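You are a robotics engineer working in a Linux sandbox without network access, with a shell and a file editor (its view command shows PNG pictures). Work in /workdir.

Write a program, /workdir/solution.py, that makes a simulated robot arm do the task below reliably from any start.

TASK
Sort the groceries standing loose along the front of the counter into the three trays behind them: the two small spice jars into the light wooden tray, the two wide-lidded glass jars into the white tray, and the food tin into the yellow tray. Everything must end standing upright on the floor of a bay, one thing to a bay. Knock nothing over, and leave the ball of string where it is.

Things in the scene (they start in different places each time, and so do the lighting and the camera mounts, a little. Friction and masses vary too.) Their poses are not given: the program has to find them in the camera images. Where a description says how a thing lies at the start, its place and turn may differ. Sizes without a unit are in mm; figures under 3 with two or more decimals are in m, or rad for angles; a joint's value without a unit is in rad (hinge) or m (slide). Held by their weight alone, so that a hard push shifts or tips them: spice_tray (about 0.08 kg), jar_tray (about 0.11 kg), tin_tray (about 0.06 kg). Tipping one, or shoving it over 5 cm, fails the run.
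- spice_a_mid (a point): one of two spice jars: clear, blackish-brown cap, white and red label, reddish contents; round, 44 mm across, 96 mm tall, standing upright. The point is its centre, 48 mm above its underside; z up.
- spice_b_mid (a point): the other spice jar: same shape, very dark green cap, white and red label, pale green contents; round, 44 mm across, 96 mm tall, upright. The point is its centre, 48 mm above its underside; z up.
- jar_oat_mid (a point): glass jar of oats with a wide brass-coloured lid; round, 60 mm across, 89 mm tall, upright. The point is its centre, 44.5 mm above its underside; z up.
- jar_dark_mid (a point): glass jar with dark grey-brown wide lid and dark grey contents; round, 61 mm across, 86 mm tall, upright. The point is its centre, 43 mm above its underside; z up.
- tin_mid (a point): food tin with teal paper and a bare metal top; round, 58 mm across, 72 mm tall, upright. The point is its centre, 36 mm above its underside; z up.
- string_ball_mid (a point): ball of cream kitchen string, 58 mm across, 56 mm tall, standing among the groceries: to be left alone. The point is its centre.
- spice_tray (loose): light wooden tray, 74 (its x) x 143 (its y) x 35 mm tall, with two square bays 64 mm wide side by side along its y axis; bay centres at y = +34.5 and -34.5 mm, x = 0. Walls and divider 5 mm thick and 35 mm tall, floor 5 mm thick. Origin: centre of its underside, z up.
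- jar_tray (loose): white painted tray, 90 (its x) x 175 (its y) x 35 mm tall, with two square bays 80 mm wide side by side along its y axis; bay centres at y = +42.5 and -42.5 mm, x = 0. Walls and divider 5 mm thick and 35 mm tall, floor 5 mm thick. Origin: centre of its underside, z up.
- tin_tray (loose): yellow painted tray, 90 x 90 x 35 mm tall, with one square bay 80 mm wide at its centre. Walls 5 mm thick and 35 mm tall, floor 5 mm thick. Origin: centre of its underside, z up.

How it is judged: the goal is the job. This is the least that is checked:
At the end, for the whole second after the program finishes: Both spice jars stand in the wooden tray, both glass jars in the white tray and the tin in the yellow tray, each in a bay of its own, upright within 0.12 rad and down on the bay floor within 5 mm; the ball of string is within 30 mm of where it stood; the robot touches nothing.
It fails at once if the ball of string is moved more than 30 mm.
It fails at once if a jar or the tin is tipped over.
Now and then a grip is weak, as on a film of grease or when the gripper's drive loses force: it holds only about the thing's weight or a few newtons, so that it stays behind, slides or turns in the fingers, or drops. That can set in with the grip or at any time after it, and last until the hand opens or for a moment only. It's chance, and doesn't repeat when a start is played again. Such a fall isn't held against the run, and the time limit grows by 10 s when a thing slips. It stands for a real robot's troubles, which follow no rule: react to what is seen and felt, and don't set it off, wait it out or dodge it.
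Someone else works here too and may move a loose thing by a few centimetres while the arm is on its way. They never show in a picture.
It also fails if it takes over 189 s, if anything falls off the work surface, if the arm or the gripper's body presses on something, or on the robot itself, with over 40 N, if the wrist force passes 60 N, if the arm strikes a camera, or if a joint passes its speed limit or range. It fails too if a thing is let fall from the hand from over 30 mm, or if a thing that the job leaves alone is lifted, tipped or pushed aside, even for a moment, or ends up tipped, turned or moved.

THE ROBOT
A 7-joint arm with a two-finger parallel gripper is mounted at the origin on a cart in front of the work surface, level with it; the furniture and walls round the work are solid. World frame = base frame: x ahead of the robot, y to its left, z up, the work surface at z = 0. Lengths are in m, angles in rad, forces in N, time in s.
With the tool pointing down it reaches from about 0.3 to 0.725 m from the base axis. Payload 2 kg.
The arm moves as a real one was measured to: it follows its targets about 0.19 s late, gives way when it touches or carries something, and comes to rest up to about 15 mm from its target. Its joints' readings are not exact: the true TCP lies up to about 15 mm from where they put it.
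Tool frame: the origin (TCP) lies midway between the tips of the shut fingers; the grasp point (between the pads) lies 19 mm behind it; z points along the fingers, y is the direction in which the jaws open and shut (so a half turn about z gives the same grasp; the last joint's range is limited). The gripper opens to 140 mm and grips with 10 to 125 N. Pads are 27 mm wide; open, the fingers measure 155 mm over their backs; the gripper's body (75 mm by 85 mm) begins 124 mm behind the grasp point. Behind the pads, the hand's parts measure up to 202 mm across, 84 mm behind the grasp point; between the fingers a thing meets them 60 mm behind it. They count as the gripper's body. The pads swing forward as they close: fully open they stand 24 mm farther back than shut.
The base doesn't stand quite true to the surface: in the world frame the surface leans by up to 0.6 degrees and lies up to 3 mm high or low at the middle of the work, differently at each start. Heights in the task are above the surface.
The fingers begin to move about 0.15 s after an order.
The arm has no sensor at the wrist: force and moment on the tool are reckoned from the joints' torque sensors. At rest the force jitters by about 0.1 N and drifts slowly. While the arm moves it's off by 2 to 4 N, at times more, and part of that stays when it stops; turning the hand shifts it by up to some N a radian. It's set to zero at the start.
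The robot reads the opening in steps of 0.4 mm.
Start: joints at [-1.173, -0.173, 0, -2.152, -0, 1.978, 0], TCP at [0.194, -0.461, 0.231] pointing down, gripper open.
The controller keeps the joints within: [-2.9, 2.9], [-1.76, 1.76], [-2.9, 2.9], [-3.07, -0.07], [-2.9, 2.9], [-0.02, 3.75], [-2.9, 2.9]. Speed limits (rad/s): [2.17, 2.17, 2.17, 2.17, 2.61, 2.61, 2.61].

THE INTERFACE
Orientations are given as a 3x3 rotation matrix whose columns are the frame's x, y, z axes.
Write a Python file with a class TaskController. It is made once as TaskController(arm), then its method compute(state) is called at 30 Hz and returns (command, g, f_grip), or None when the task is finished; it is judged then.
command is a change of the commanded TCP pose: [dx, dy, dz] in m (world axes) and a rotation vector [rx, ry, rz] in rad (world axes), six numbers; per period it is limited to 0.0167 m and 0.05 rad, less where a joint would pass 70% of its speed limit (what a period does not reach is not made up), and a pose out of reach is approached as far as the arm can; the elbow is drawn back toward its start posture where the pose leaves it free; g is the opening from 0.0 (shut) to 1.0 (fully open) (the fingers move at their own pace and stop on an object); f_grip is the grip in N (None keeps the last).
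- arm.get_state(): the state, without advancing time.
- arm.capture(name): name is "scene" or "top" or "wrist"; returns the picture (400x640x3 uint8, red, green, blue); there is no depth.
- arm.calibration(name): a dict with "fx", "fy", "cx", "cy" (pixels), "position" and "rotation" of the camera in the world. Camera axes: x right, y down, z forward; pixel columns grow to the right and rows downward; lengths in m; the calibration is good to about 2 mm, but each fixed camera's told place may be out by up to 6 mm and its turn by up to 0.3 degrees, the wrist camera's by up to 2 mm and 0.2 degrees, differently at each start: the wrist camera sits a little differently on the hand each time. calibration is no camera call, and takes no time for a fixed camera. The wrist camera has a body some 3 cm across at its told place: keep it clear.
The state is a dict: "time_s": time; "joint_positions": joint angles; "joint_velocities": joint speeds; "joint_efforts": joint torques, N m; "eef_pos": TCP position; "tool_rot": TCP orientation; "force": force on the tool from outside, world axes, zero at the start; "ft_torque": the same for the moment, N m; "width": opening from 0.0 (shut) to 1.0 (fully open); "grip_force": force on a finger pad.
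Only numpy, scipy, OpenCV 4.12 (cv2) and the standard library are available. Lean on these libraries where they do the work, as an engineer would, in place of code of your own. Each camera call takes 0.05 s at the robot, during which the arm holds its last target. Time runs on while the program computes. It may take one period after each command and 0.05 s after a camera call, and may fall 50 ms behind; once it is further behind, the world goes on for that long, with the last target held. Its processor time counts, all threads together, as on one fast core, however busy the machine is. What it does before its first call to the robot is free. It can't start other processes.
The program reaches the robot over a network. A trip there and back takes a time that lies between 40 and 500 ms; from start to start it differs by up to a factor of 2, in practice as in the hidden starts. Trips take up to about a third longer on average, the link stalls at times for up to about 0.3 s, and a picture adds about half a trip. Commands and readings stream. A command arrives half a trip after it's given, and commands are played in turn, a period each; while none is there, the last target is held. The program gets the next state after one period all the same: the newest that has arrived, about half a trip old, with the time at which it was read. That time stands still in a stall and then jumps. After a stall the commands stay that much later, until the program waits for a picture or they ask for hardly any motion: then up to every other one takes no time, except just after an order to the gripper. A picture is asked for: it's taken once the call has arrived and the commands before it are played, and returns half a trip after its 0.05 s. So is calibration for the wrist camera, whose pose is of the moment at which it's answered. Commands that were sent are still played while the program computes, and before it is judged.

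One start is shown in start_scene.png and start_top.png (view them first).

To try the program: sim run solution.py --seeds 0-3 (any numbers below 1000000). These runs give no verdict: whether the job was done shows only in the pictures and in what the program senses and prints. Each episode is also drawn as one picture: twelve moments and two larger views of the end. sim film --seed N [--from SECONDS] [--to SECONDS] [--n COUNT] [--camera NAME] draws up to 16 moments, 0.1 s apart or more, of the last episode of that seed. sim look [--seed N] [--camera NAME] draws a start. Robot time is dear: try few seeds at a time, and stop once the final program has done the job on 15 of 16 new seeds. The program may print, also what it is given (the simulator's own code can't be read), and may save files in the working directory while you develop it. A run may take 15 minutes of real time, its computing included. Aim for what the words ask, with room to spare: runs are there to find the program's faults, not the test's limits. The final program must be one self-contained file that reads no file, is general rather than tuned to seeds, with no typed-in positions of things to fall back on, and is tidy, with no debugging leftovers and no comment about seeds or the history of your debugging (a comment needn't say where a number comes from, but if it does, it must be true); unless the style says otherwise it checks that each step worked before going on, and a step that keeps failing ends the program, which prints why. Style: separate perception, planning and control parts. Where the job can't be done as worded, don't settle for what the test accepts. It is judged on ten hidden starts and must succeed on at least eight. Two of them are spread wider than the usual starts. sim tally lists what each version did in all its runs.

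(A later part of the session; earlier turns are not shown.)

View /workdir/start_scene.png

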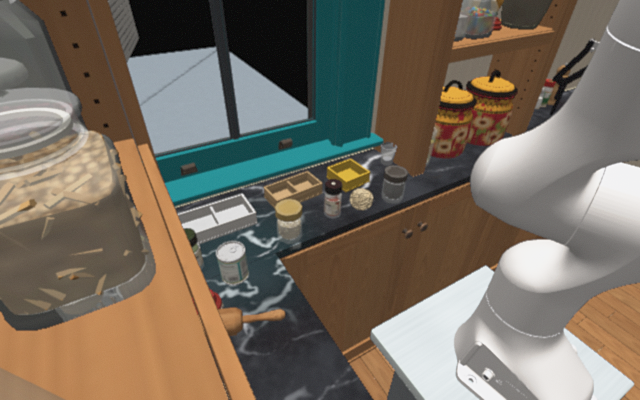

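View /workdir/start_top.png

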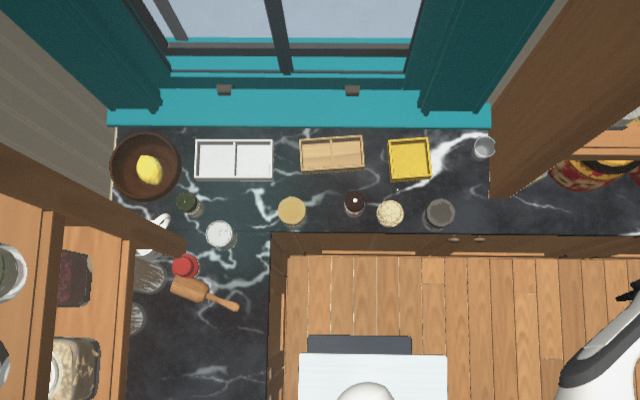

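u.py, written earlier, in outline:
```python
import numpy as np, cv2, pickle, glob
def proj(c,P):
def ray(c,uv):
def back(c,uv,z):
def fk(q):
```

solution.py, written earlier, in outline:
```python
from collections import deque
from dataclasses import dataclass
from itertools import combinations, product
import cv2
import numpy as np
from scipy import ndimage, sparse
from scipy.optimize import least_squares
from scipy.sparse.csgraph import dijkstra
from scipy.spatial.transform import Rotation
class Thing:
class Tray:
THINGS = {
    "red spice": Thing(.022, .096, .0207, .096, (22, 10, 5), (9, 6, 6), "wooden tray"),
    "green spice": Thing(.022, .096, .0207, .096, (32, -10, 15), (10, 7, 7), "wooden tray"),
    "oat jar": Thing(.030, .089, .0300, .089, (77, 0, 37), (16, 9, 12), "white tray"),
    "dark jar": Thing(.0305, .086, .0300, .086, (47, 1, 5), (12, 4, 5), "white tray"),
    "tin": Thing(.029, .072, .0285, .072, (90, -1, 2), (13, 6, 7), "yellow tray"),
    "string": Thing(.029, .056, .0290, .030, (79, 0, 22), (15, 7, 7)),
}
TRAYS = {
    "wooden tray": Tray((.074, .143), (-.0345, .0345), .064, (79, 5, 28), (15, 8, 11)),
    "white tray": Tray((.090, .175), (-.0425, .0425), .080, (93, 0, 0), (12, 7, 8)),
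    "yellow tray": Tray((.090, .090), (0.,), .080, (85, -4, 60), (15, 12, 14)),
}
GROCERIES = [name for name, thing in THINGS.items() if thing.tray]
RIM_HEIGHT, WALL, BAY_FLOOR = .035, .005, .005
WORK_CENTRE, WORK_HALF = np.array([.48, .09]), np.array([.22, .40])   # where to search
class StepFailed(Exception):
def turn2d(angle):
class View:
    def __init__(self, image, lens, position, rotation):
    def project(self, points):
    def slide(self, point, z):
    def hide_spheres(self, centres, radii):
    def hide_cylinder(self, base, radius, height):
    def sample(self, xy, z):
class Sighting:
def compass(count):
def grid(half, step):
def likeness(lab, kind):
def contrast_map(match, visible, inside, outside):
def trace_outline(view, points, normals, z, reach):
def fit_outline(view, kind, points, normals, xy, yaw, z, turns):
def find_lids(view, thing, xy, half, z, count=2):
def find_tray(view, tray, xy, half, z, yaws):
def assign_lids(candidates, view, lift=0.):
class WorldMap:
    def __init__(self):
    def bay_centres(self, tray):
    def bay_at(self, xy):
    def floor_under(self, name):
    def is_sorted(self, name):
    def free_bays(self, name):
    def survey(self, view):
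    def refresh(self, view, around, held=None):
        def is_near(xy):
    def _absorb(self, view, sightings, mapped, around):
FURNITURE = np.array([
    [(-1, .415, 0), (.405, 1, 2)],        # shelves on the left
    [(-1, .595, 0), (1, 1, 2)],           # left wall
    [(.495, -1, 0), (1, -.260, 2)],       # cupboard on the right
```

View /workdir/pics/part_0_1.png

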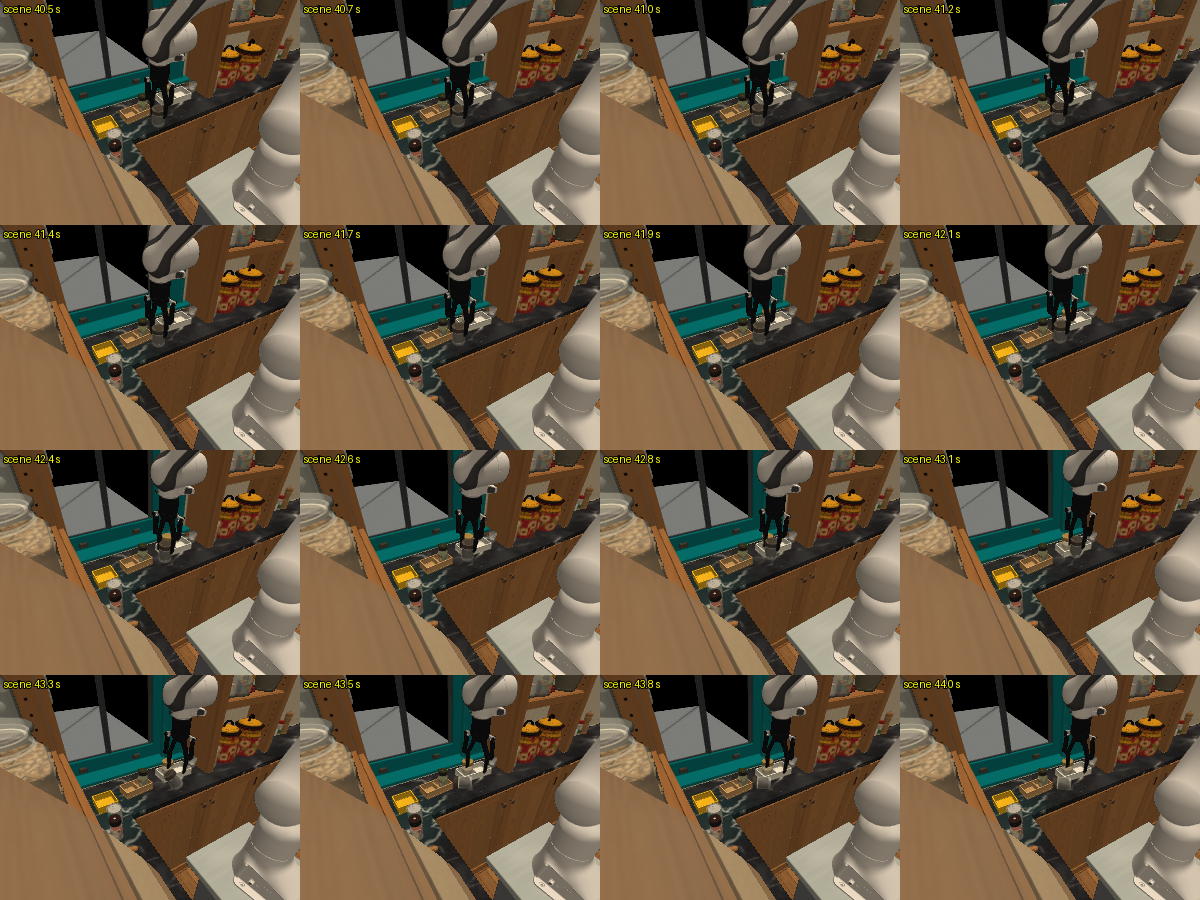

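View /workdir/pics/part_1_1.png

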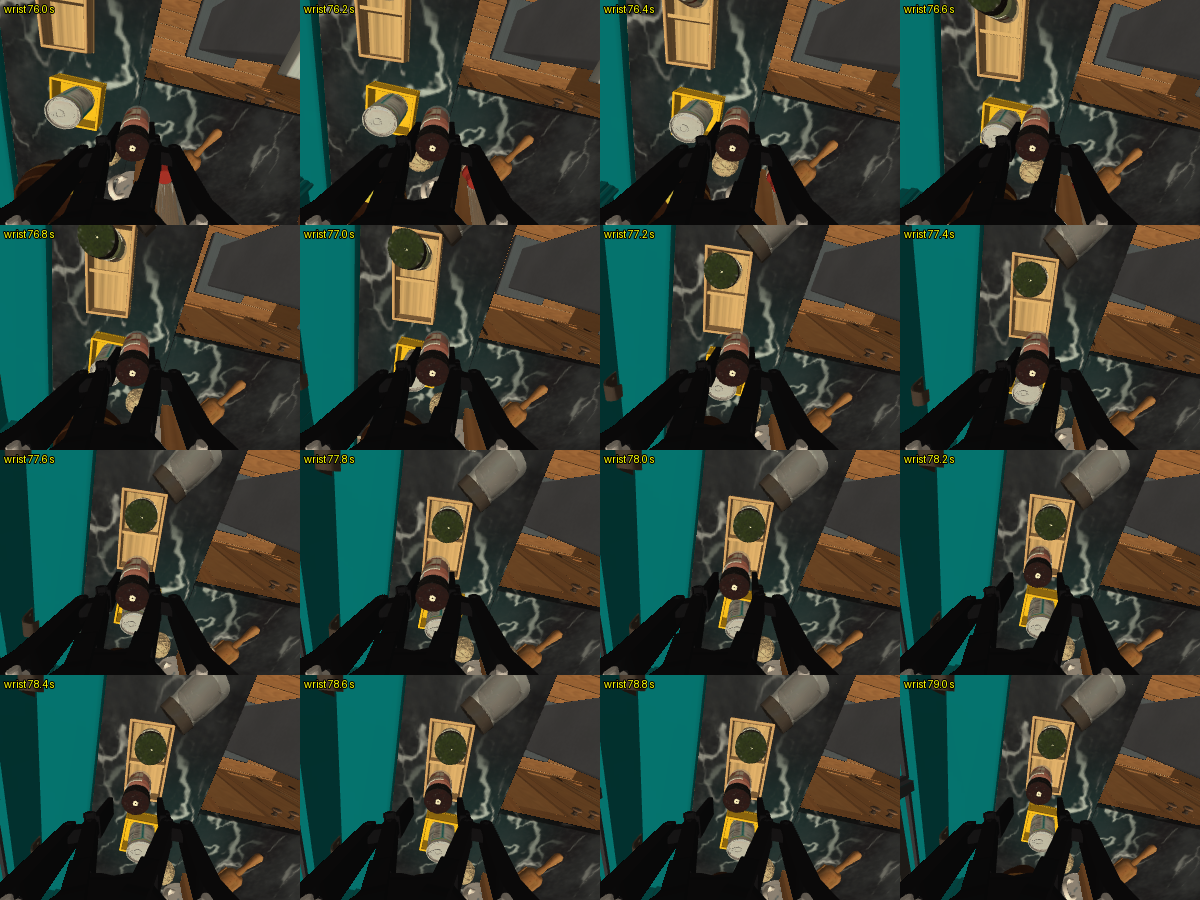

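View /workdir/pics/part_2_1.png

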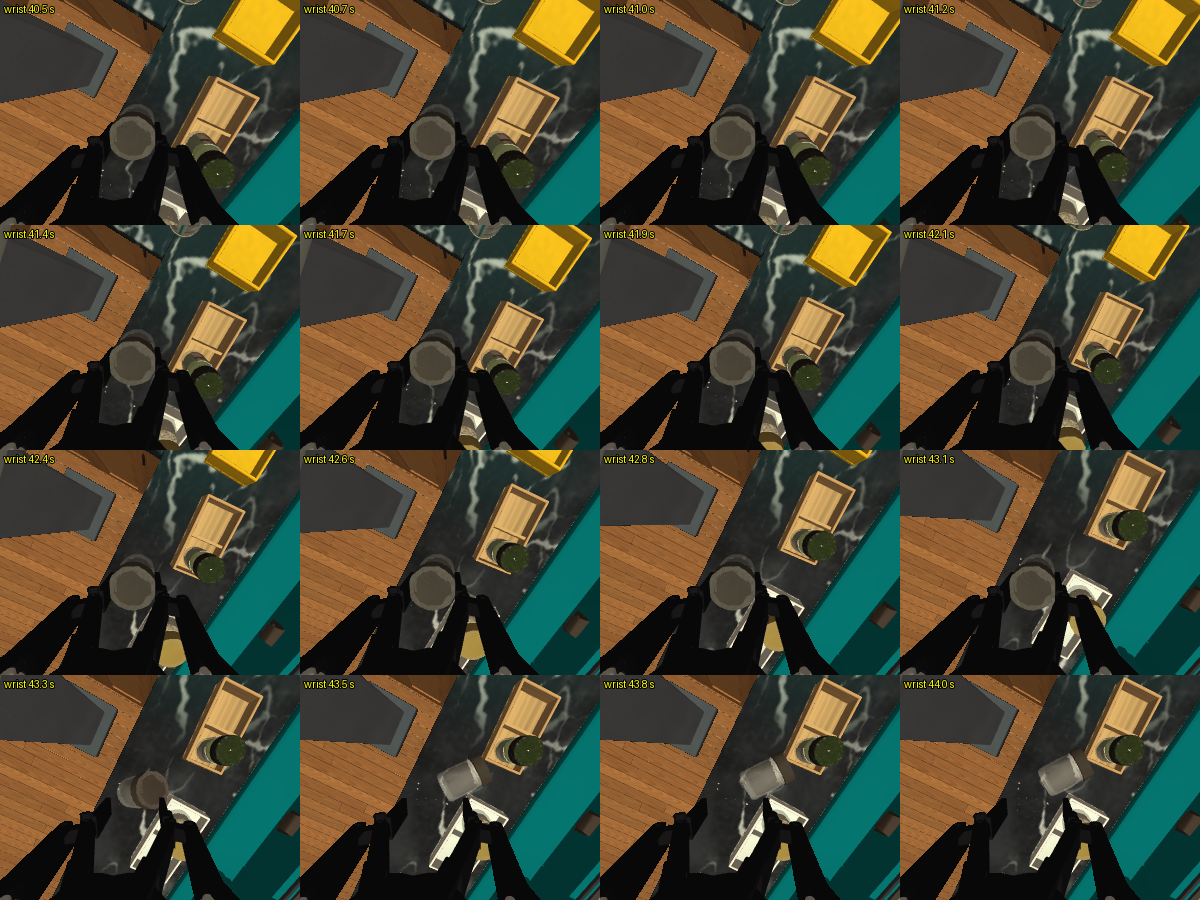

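```bash
cd /workdir; cat > fit2.py <<'E'
from u import *
from solution import hand_rotation
from scipy.spatial.transform import Rotation as Ro
import sys
D=pickle.load(open(sys.argv[1],'rb'));log=D['log']
g=lambda k:np.array([l[0][k] for l in log]);t=g('time_s');P=np.array([l[1] for l in log]);tr=np.array([l[2] for l in log])
R=hand_rotation(P[:,3],P[:,4]);p=P[:,:3]+.019*R[:,:,2]+tr
q=g('joint_positions');x=g('eef_pos');Rm=g('tool_rot')
def jac(q):
    L=fk(q);e=L[-1][:3,3]+.351*L[-1][:3,2]
    return np.array([np.r_[np.cross(l[:3,2],e-l[:3,3]),l[:3,2]] for l in L]).T
qc=[]
for i in range(len(q)):
    a=q[i].copy()
    for k in range(3):
        T=fk(a)[-1];e=np.r_[p[i]-T[:3,3]-.351*T[:3,2],Ro.from_matrix(R[i]@T[:3,:3].T).as_rotvec()]
        J=jac(a);J[:,2]=0;a+=np.linalg.pinv(J)@e
    qc.append(a)
qc=np.array(qc);pickle.dump((t,q,qc),open('d/q.pkl','wb'))
qd=np.stack([np.interp(t-.32,t,c) for c in qc.T],1);m=(t>4)&(t<31)
S=[]
for j in (0,1,3,4,5):
    S+=[('q%d'%(j+1),t[m],np.c_[q[m,j],qd[m,j]]),('e',t[m],(q-qd)[m,j].clip(-.025,.025))]
plot(S,'m.png',H=140)
E
python3 fit2.py d/run_4217c466.pkl
```

View /workdir/m.png

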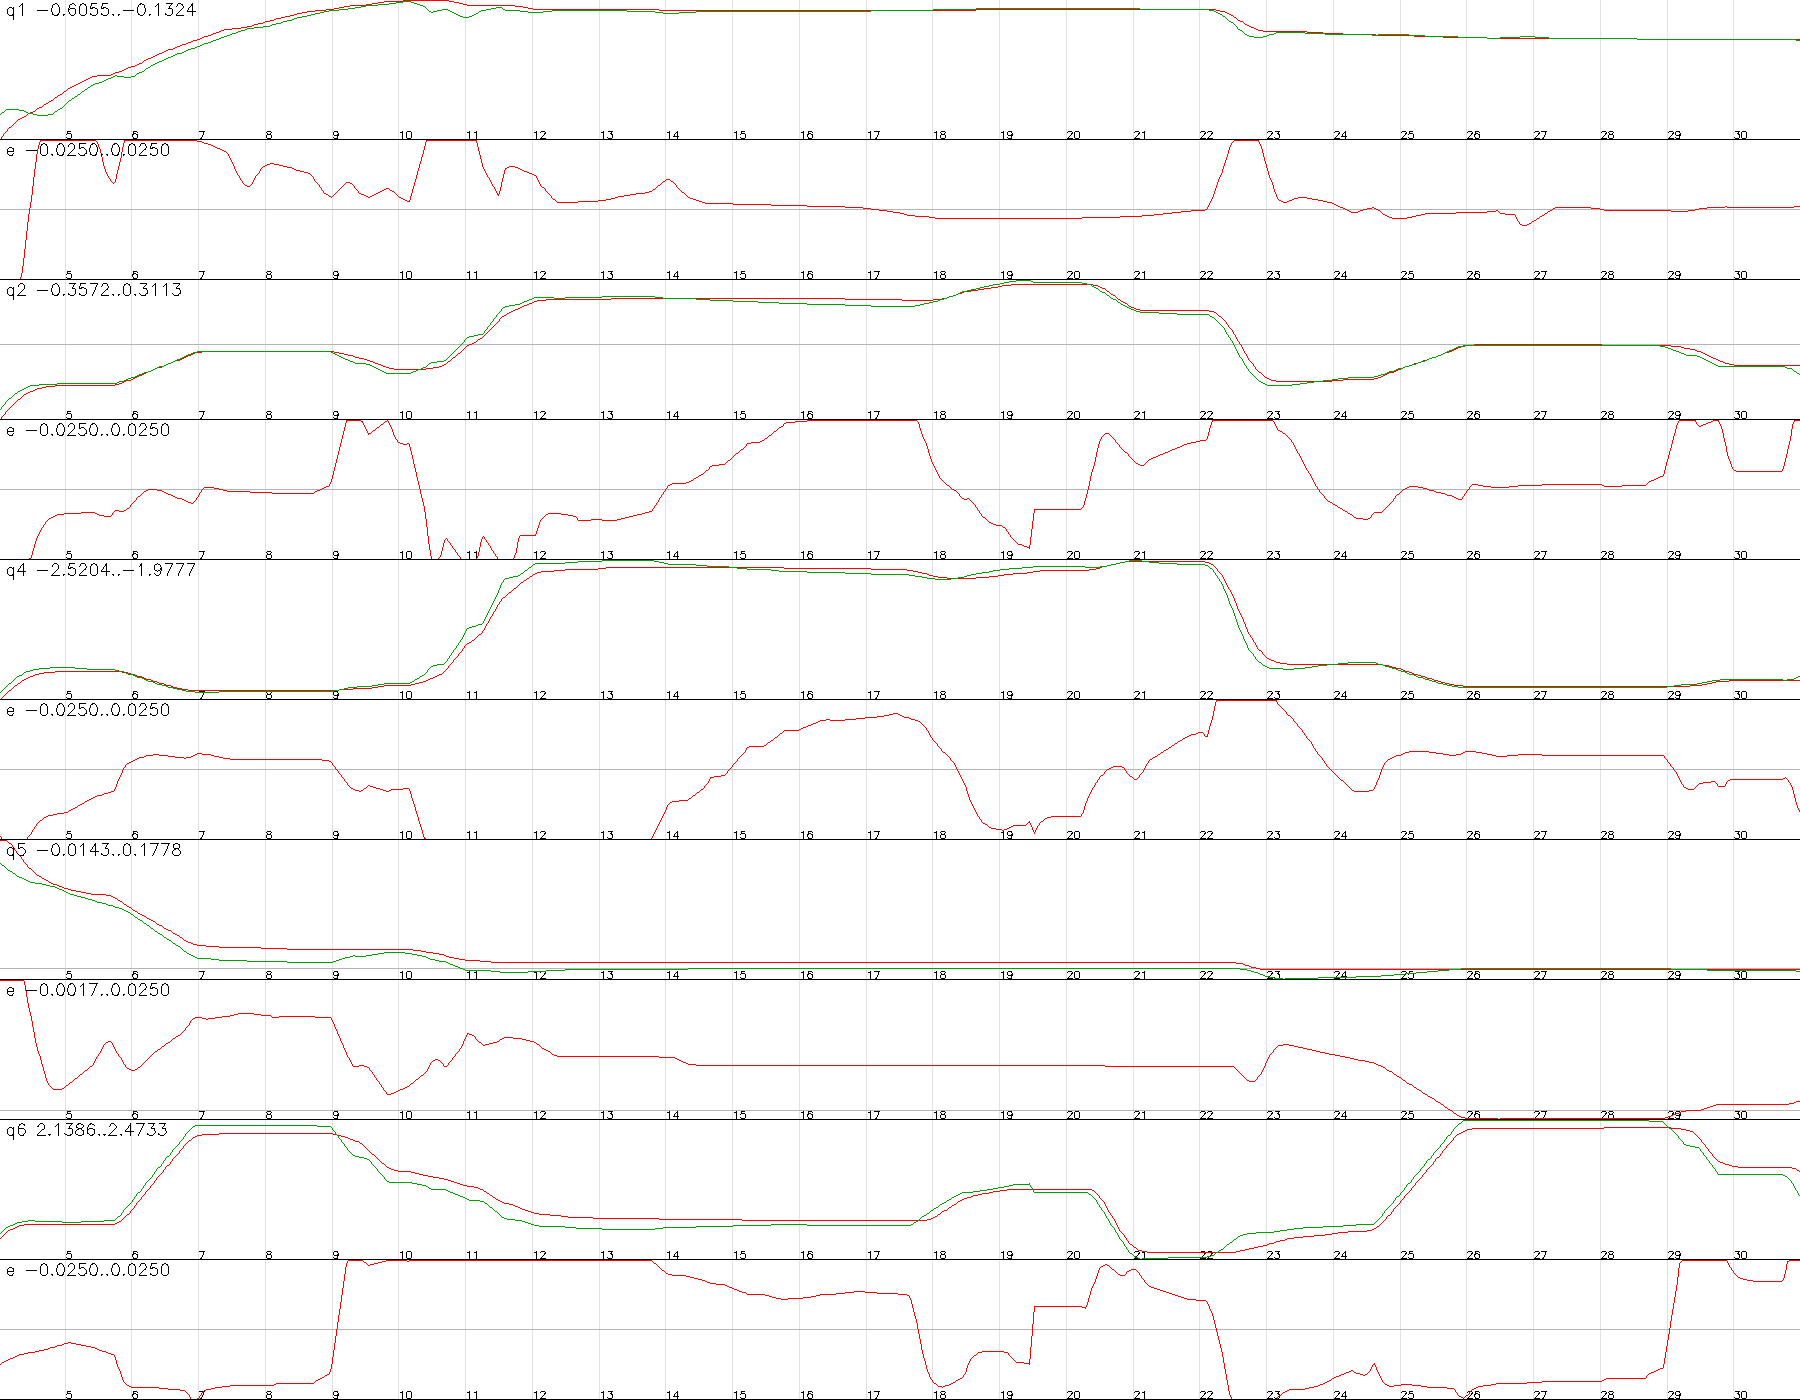

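```bash
cd /workdir; cat > fit3.py <<'E'
from u import *
from scipy.optimize import least_squares
t,q,qc=pickle.load(open('d/q.pkl','rb'))
def jac(q,L0):
    L=fk(q);e=L[-1][:3,3]+L0*L[-1][:3,2]
    return np.array([np.r_[np.cross(l[:3,2],e-l[:3,3]),l[:3,2]] for l in L]).T
Kq=np.diag([40,30,50,25,35,25,10.]);Kx=np.diag([750,750,750,15,15,15.])
keep=np.r_[True,np.diff(t)>1e-3];t,q,qc=t[keep],q[keep],qc[keep]
v=np.gradient(q,t,axis=0)
qd=np.stack([np.interp(t-.17,t,c) for c in qc.T],1)
Js=np.array([jac(a,.107) for a in q]);K=Kq+Js.transpose(0,2,1)@Kx@Js
tau=(K@(qd-q)[...,None])[...,0];m=(t>11)&(t<31)
S=[]
for j in (1,3,5): S+=[('v%d'%(j+1),t[m],v[m,j].clip(-.05,.05)),('tau',t[m],tau[m,j].clip(-3,3))]
plot(S,'m.png',H=180)
# task-space regression of the error on hysteresis states of the reference joints
Jt=np.array([jac(a,.332) for a in q])
for name,src in (('meas',q),('ref',np.stack([np.interp(t-.3,t,c) for c in qc.T],1))):
 for wdt in (.002,.01,.03):
  h=np.zeros(7);H=[]
  for d in np.diff(src,axis=0,prepend=src[:1]): h=np.clip(h+d/wdt,-1,1);H.append(h)
  H=np.array(H);qd=np.stack([np.interp(t-.33,t,c) for c in qc.T],1)
  e=(Jt@(q-qd)[...,None])[:,:3,0];sl=np.linalg.norm(Jt[:,:3]@v[...,None],axis=(1,2))<.06
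  A=(Jt@np.linalg.inv(K))[:,:3]*H[:,None,:]
  s=np.linalg.lstsq(A[sl].reshape(-1,7),e[sl].ravel(),rcond=1e-2)[0];print(name,wdt,s,(e-A@s)[sl].std(0)*1e3,e[sl].std(0)*1e3)
E
python3 fit3.py
```

View /workdir/m.png

```text
meas 0.002 [ 0.9652 -0.7468  0.6163 -1.4266 -0.5301 -0.7047  8.5388] [3.5896 2.8674 2.7264] [5.5398 3.2324 3.6845]
meas 0.01 [ 1.243  -0.4668  0.8432 -1.3703 -0.4026 -0.7739 11.5753] [4.0213 3.1711 2.9704] [5.5398 3.2324 3.6845]
meas 0.03 [ 1.4315  0.0168  1.2802 -0.9906 -0.4293 -0.738  10.3796] [4.6339 3.1226 3.3758] [5.5398 3.2324 3.6845]
ref 0.002 [-1.4525 -1.5247 -1.5069 -1.5524 -0.4405 -0.1112  0.9232] [3.957  2.9778 2.9038] [5.5398 3.2324 3.6845]
ref 0.01 [-1.1778 -1.372  -0.1808 -1.8775 -0.8877 -0.5524  3.8942] [3.0944 2.1534 2.6223] [5.5398 3.2324 3.6845]
ref 0.03 [ 0.4061 -1.0426  1.2023 -1.8353 -0.7215 -0.7108  6.6492] [3.185  2.5561 2.7342] [5.5398 3.2324 3.6845]
```

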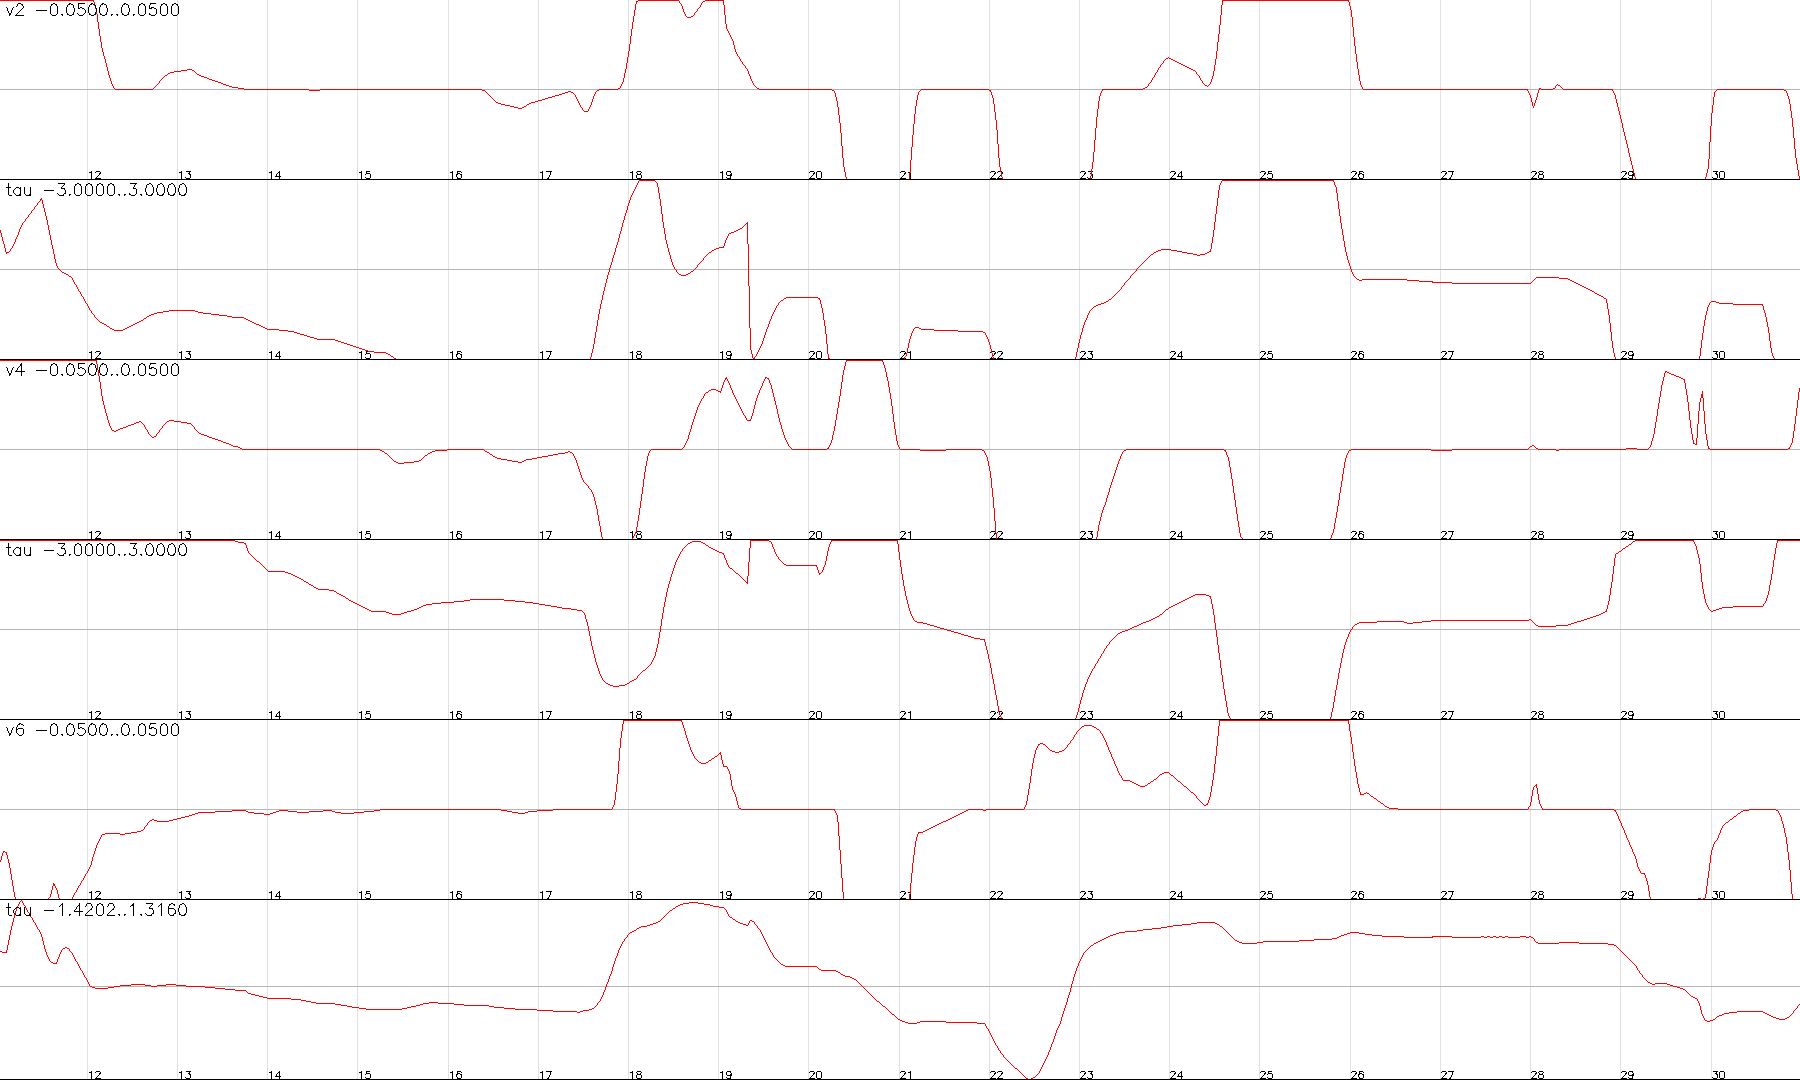

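```bash
cd /workdir; cat > fit4.py <<'E'
from u import *
t,q,qc=pickle.load(open('d/q.pkl','rb'))
I=[1,3,5]
def jac(q,L0):
    L=fk(q);e=L[-1][:3,3]+L0*L[-1][:3,2]
    return np.array([np.r_[np.cross(l[:3,2],e-l[:3,3]),l[:3,2]] for l in L]).T
keep=np.r_[True,np.diff(t)>1e-3];t,q,qc=t[keep],q[keep],qc[keep]
T=np.arange(6,75,1/30);ip=lambda a,T:np.stack([np.interp(T,t,c) for c in a.T],1)
Q=ip(q,T);J=np.array([jac(a,.107)[:,I] for a in Q]);Jt=np.array([jac(a,.332)[:3,I] for a in Q]);Q=Q[:,I]
PP=J[:,:3].transpose(0,2,1)@J[:,:3];RR=J[:,3:].transpose(0,2,1)@J[:,3:]
# hold the last command over picture pauses
tt=np.c_[t,np.r_[t[1:]-1/30+1e-4,t[-1]+1]];tt[:,1]=np.maximum(tt[:,1],tt[:,0]+1e-5);tt=tt.ravel();qq=np.repeat(qc[:,I],2,0)
def sim(P,delay):
    C=np.stack([np.interp(T-delay,tt,c) for c in qq.T],1);n=len(P);x=np.tile(Q[0],(n,1));E=[];fr=np.zeros((n,3));e=np.exp(P)
    kq=e[:,0,None,None]*np.diag([30,25,25.]);dq=e[:,1,None,None]*np.diag([6,5,2.]);f=e[:,2:5]
    for k in range(len(T)):
        K=kq+(750*e[:,5])[:,None,None]*PP[k]+(15*e[:,6])[:,None,None]*RR[k]
        D=dq+(100*e[:,7])[:,None,None]*PP[k]+2*RR[k]+K/30
        W=np.linalg.inv(D);tau=(K@(C[k]-x)[...,None])[...,0]+P[:,8:11]
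        v=(W@(tau+fr)[...,None])[...,0]
        for it in range(4):
            for j in range(3):
                nf=np.clip(fr[:,j]-v[:,j]/W[:,j,j],-f[:,j],f[:,j]);v+=W[:,:,j]*(nf-fr[:,j])[:,None];fr[:,j]=nf
        x=x+v/30;E.append((x-Q[k])@Jt[k].T)
    return np.array(E)
rng=np.random.default_rng(0)
for delay in (.1,.17):
  m=np.r_[0,0,.2,.2,-.7,0,0,0,0,0,0];s=np.full(11,.5)
  for it in range(22):
    P=m+s*rng.normal(size=(200,11));c=np.linalg.norm(sim(P,delay),axis=2).clip(0,.01).mean(0);b=P[c.argsort()[:25]];m=b.mean(0);s=.6*b.std(0)*1.25+.4*s
  print(delay,c.min(),np.exp(m[:8]),m[8:])
E
python3 fit4.py
```

```text
0.1 0.003680490109524265 [1.3131 2.9784 0.6742 0.8413 1.171  1.1156 4.6912 1.5561] [ 1.7195 -2.0287 -0.2671]
0.17 0.0029839960389128925 [0.8975 1.4619 0.5842 0.6794 0.8847 0.8619 3.7687 0.894 ] [ 1.539  -1.4574 -0.4619]
```

```bash
cd /workdir; cat > t3.py <<'E'
from u import *
from solution import *
import sys
D=pickle.load(open(sys.argv[1],'rb'));out=[]
for L in D['looks']:
    if len(sys.argv)>2 and not any(abs(L[0]-float(a))<.3 for a in sys.argv[2:]): continue
    n,im,st=min(D['pics'],key=lambda p:abs(p[2]['time_s']-L[0]));R=st['tool_rot']
    v=View(im,D['lens'],st['eef_pos']+R@D['mount'][0],R@D['mount'][1]);o=cv2.resize(im,None,fx=1.5,fy=1.5,interpolation=cv2.INTER_CUBIC)[...,::-1].copy()
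    for n,(sc,se,d,p) in L[3].items():
        if n in TRAYS: P=(np.array([[1,1],[1,-1],[-1,-1],[-1,1]])*TRAYS[n].size/2)@turn2d(L[5][n][1]).T
        else: P=compass(30)*THINGS[n].lid_radius
        cv2.polylines(o,[((v.project(np.c_[P,0*P[:,0]]+p)+.5)*1.5*16-8).round().astype('i4')],True,(0,0,255),1,8,4)
    cv2.putText(o,'%.1f'%L[0],(5,20),0,.7,(0,255,0),2);out.append(o)
out=out[:6]
while len(out)%2: out.append(out[0]*0)
cv2.imwrite('m.png',np.vstack([np.hstack(out[k:k+2]) for k in range(0,len(out),2)]))
E
python3 t3.py d/run_4217c466.pkl 5.24 13.43 46.52 66.47
```

View /workdir/m.png

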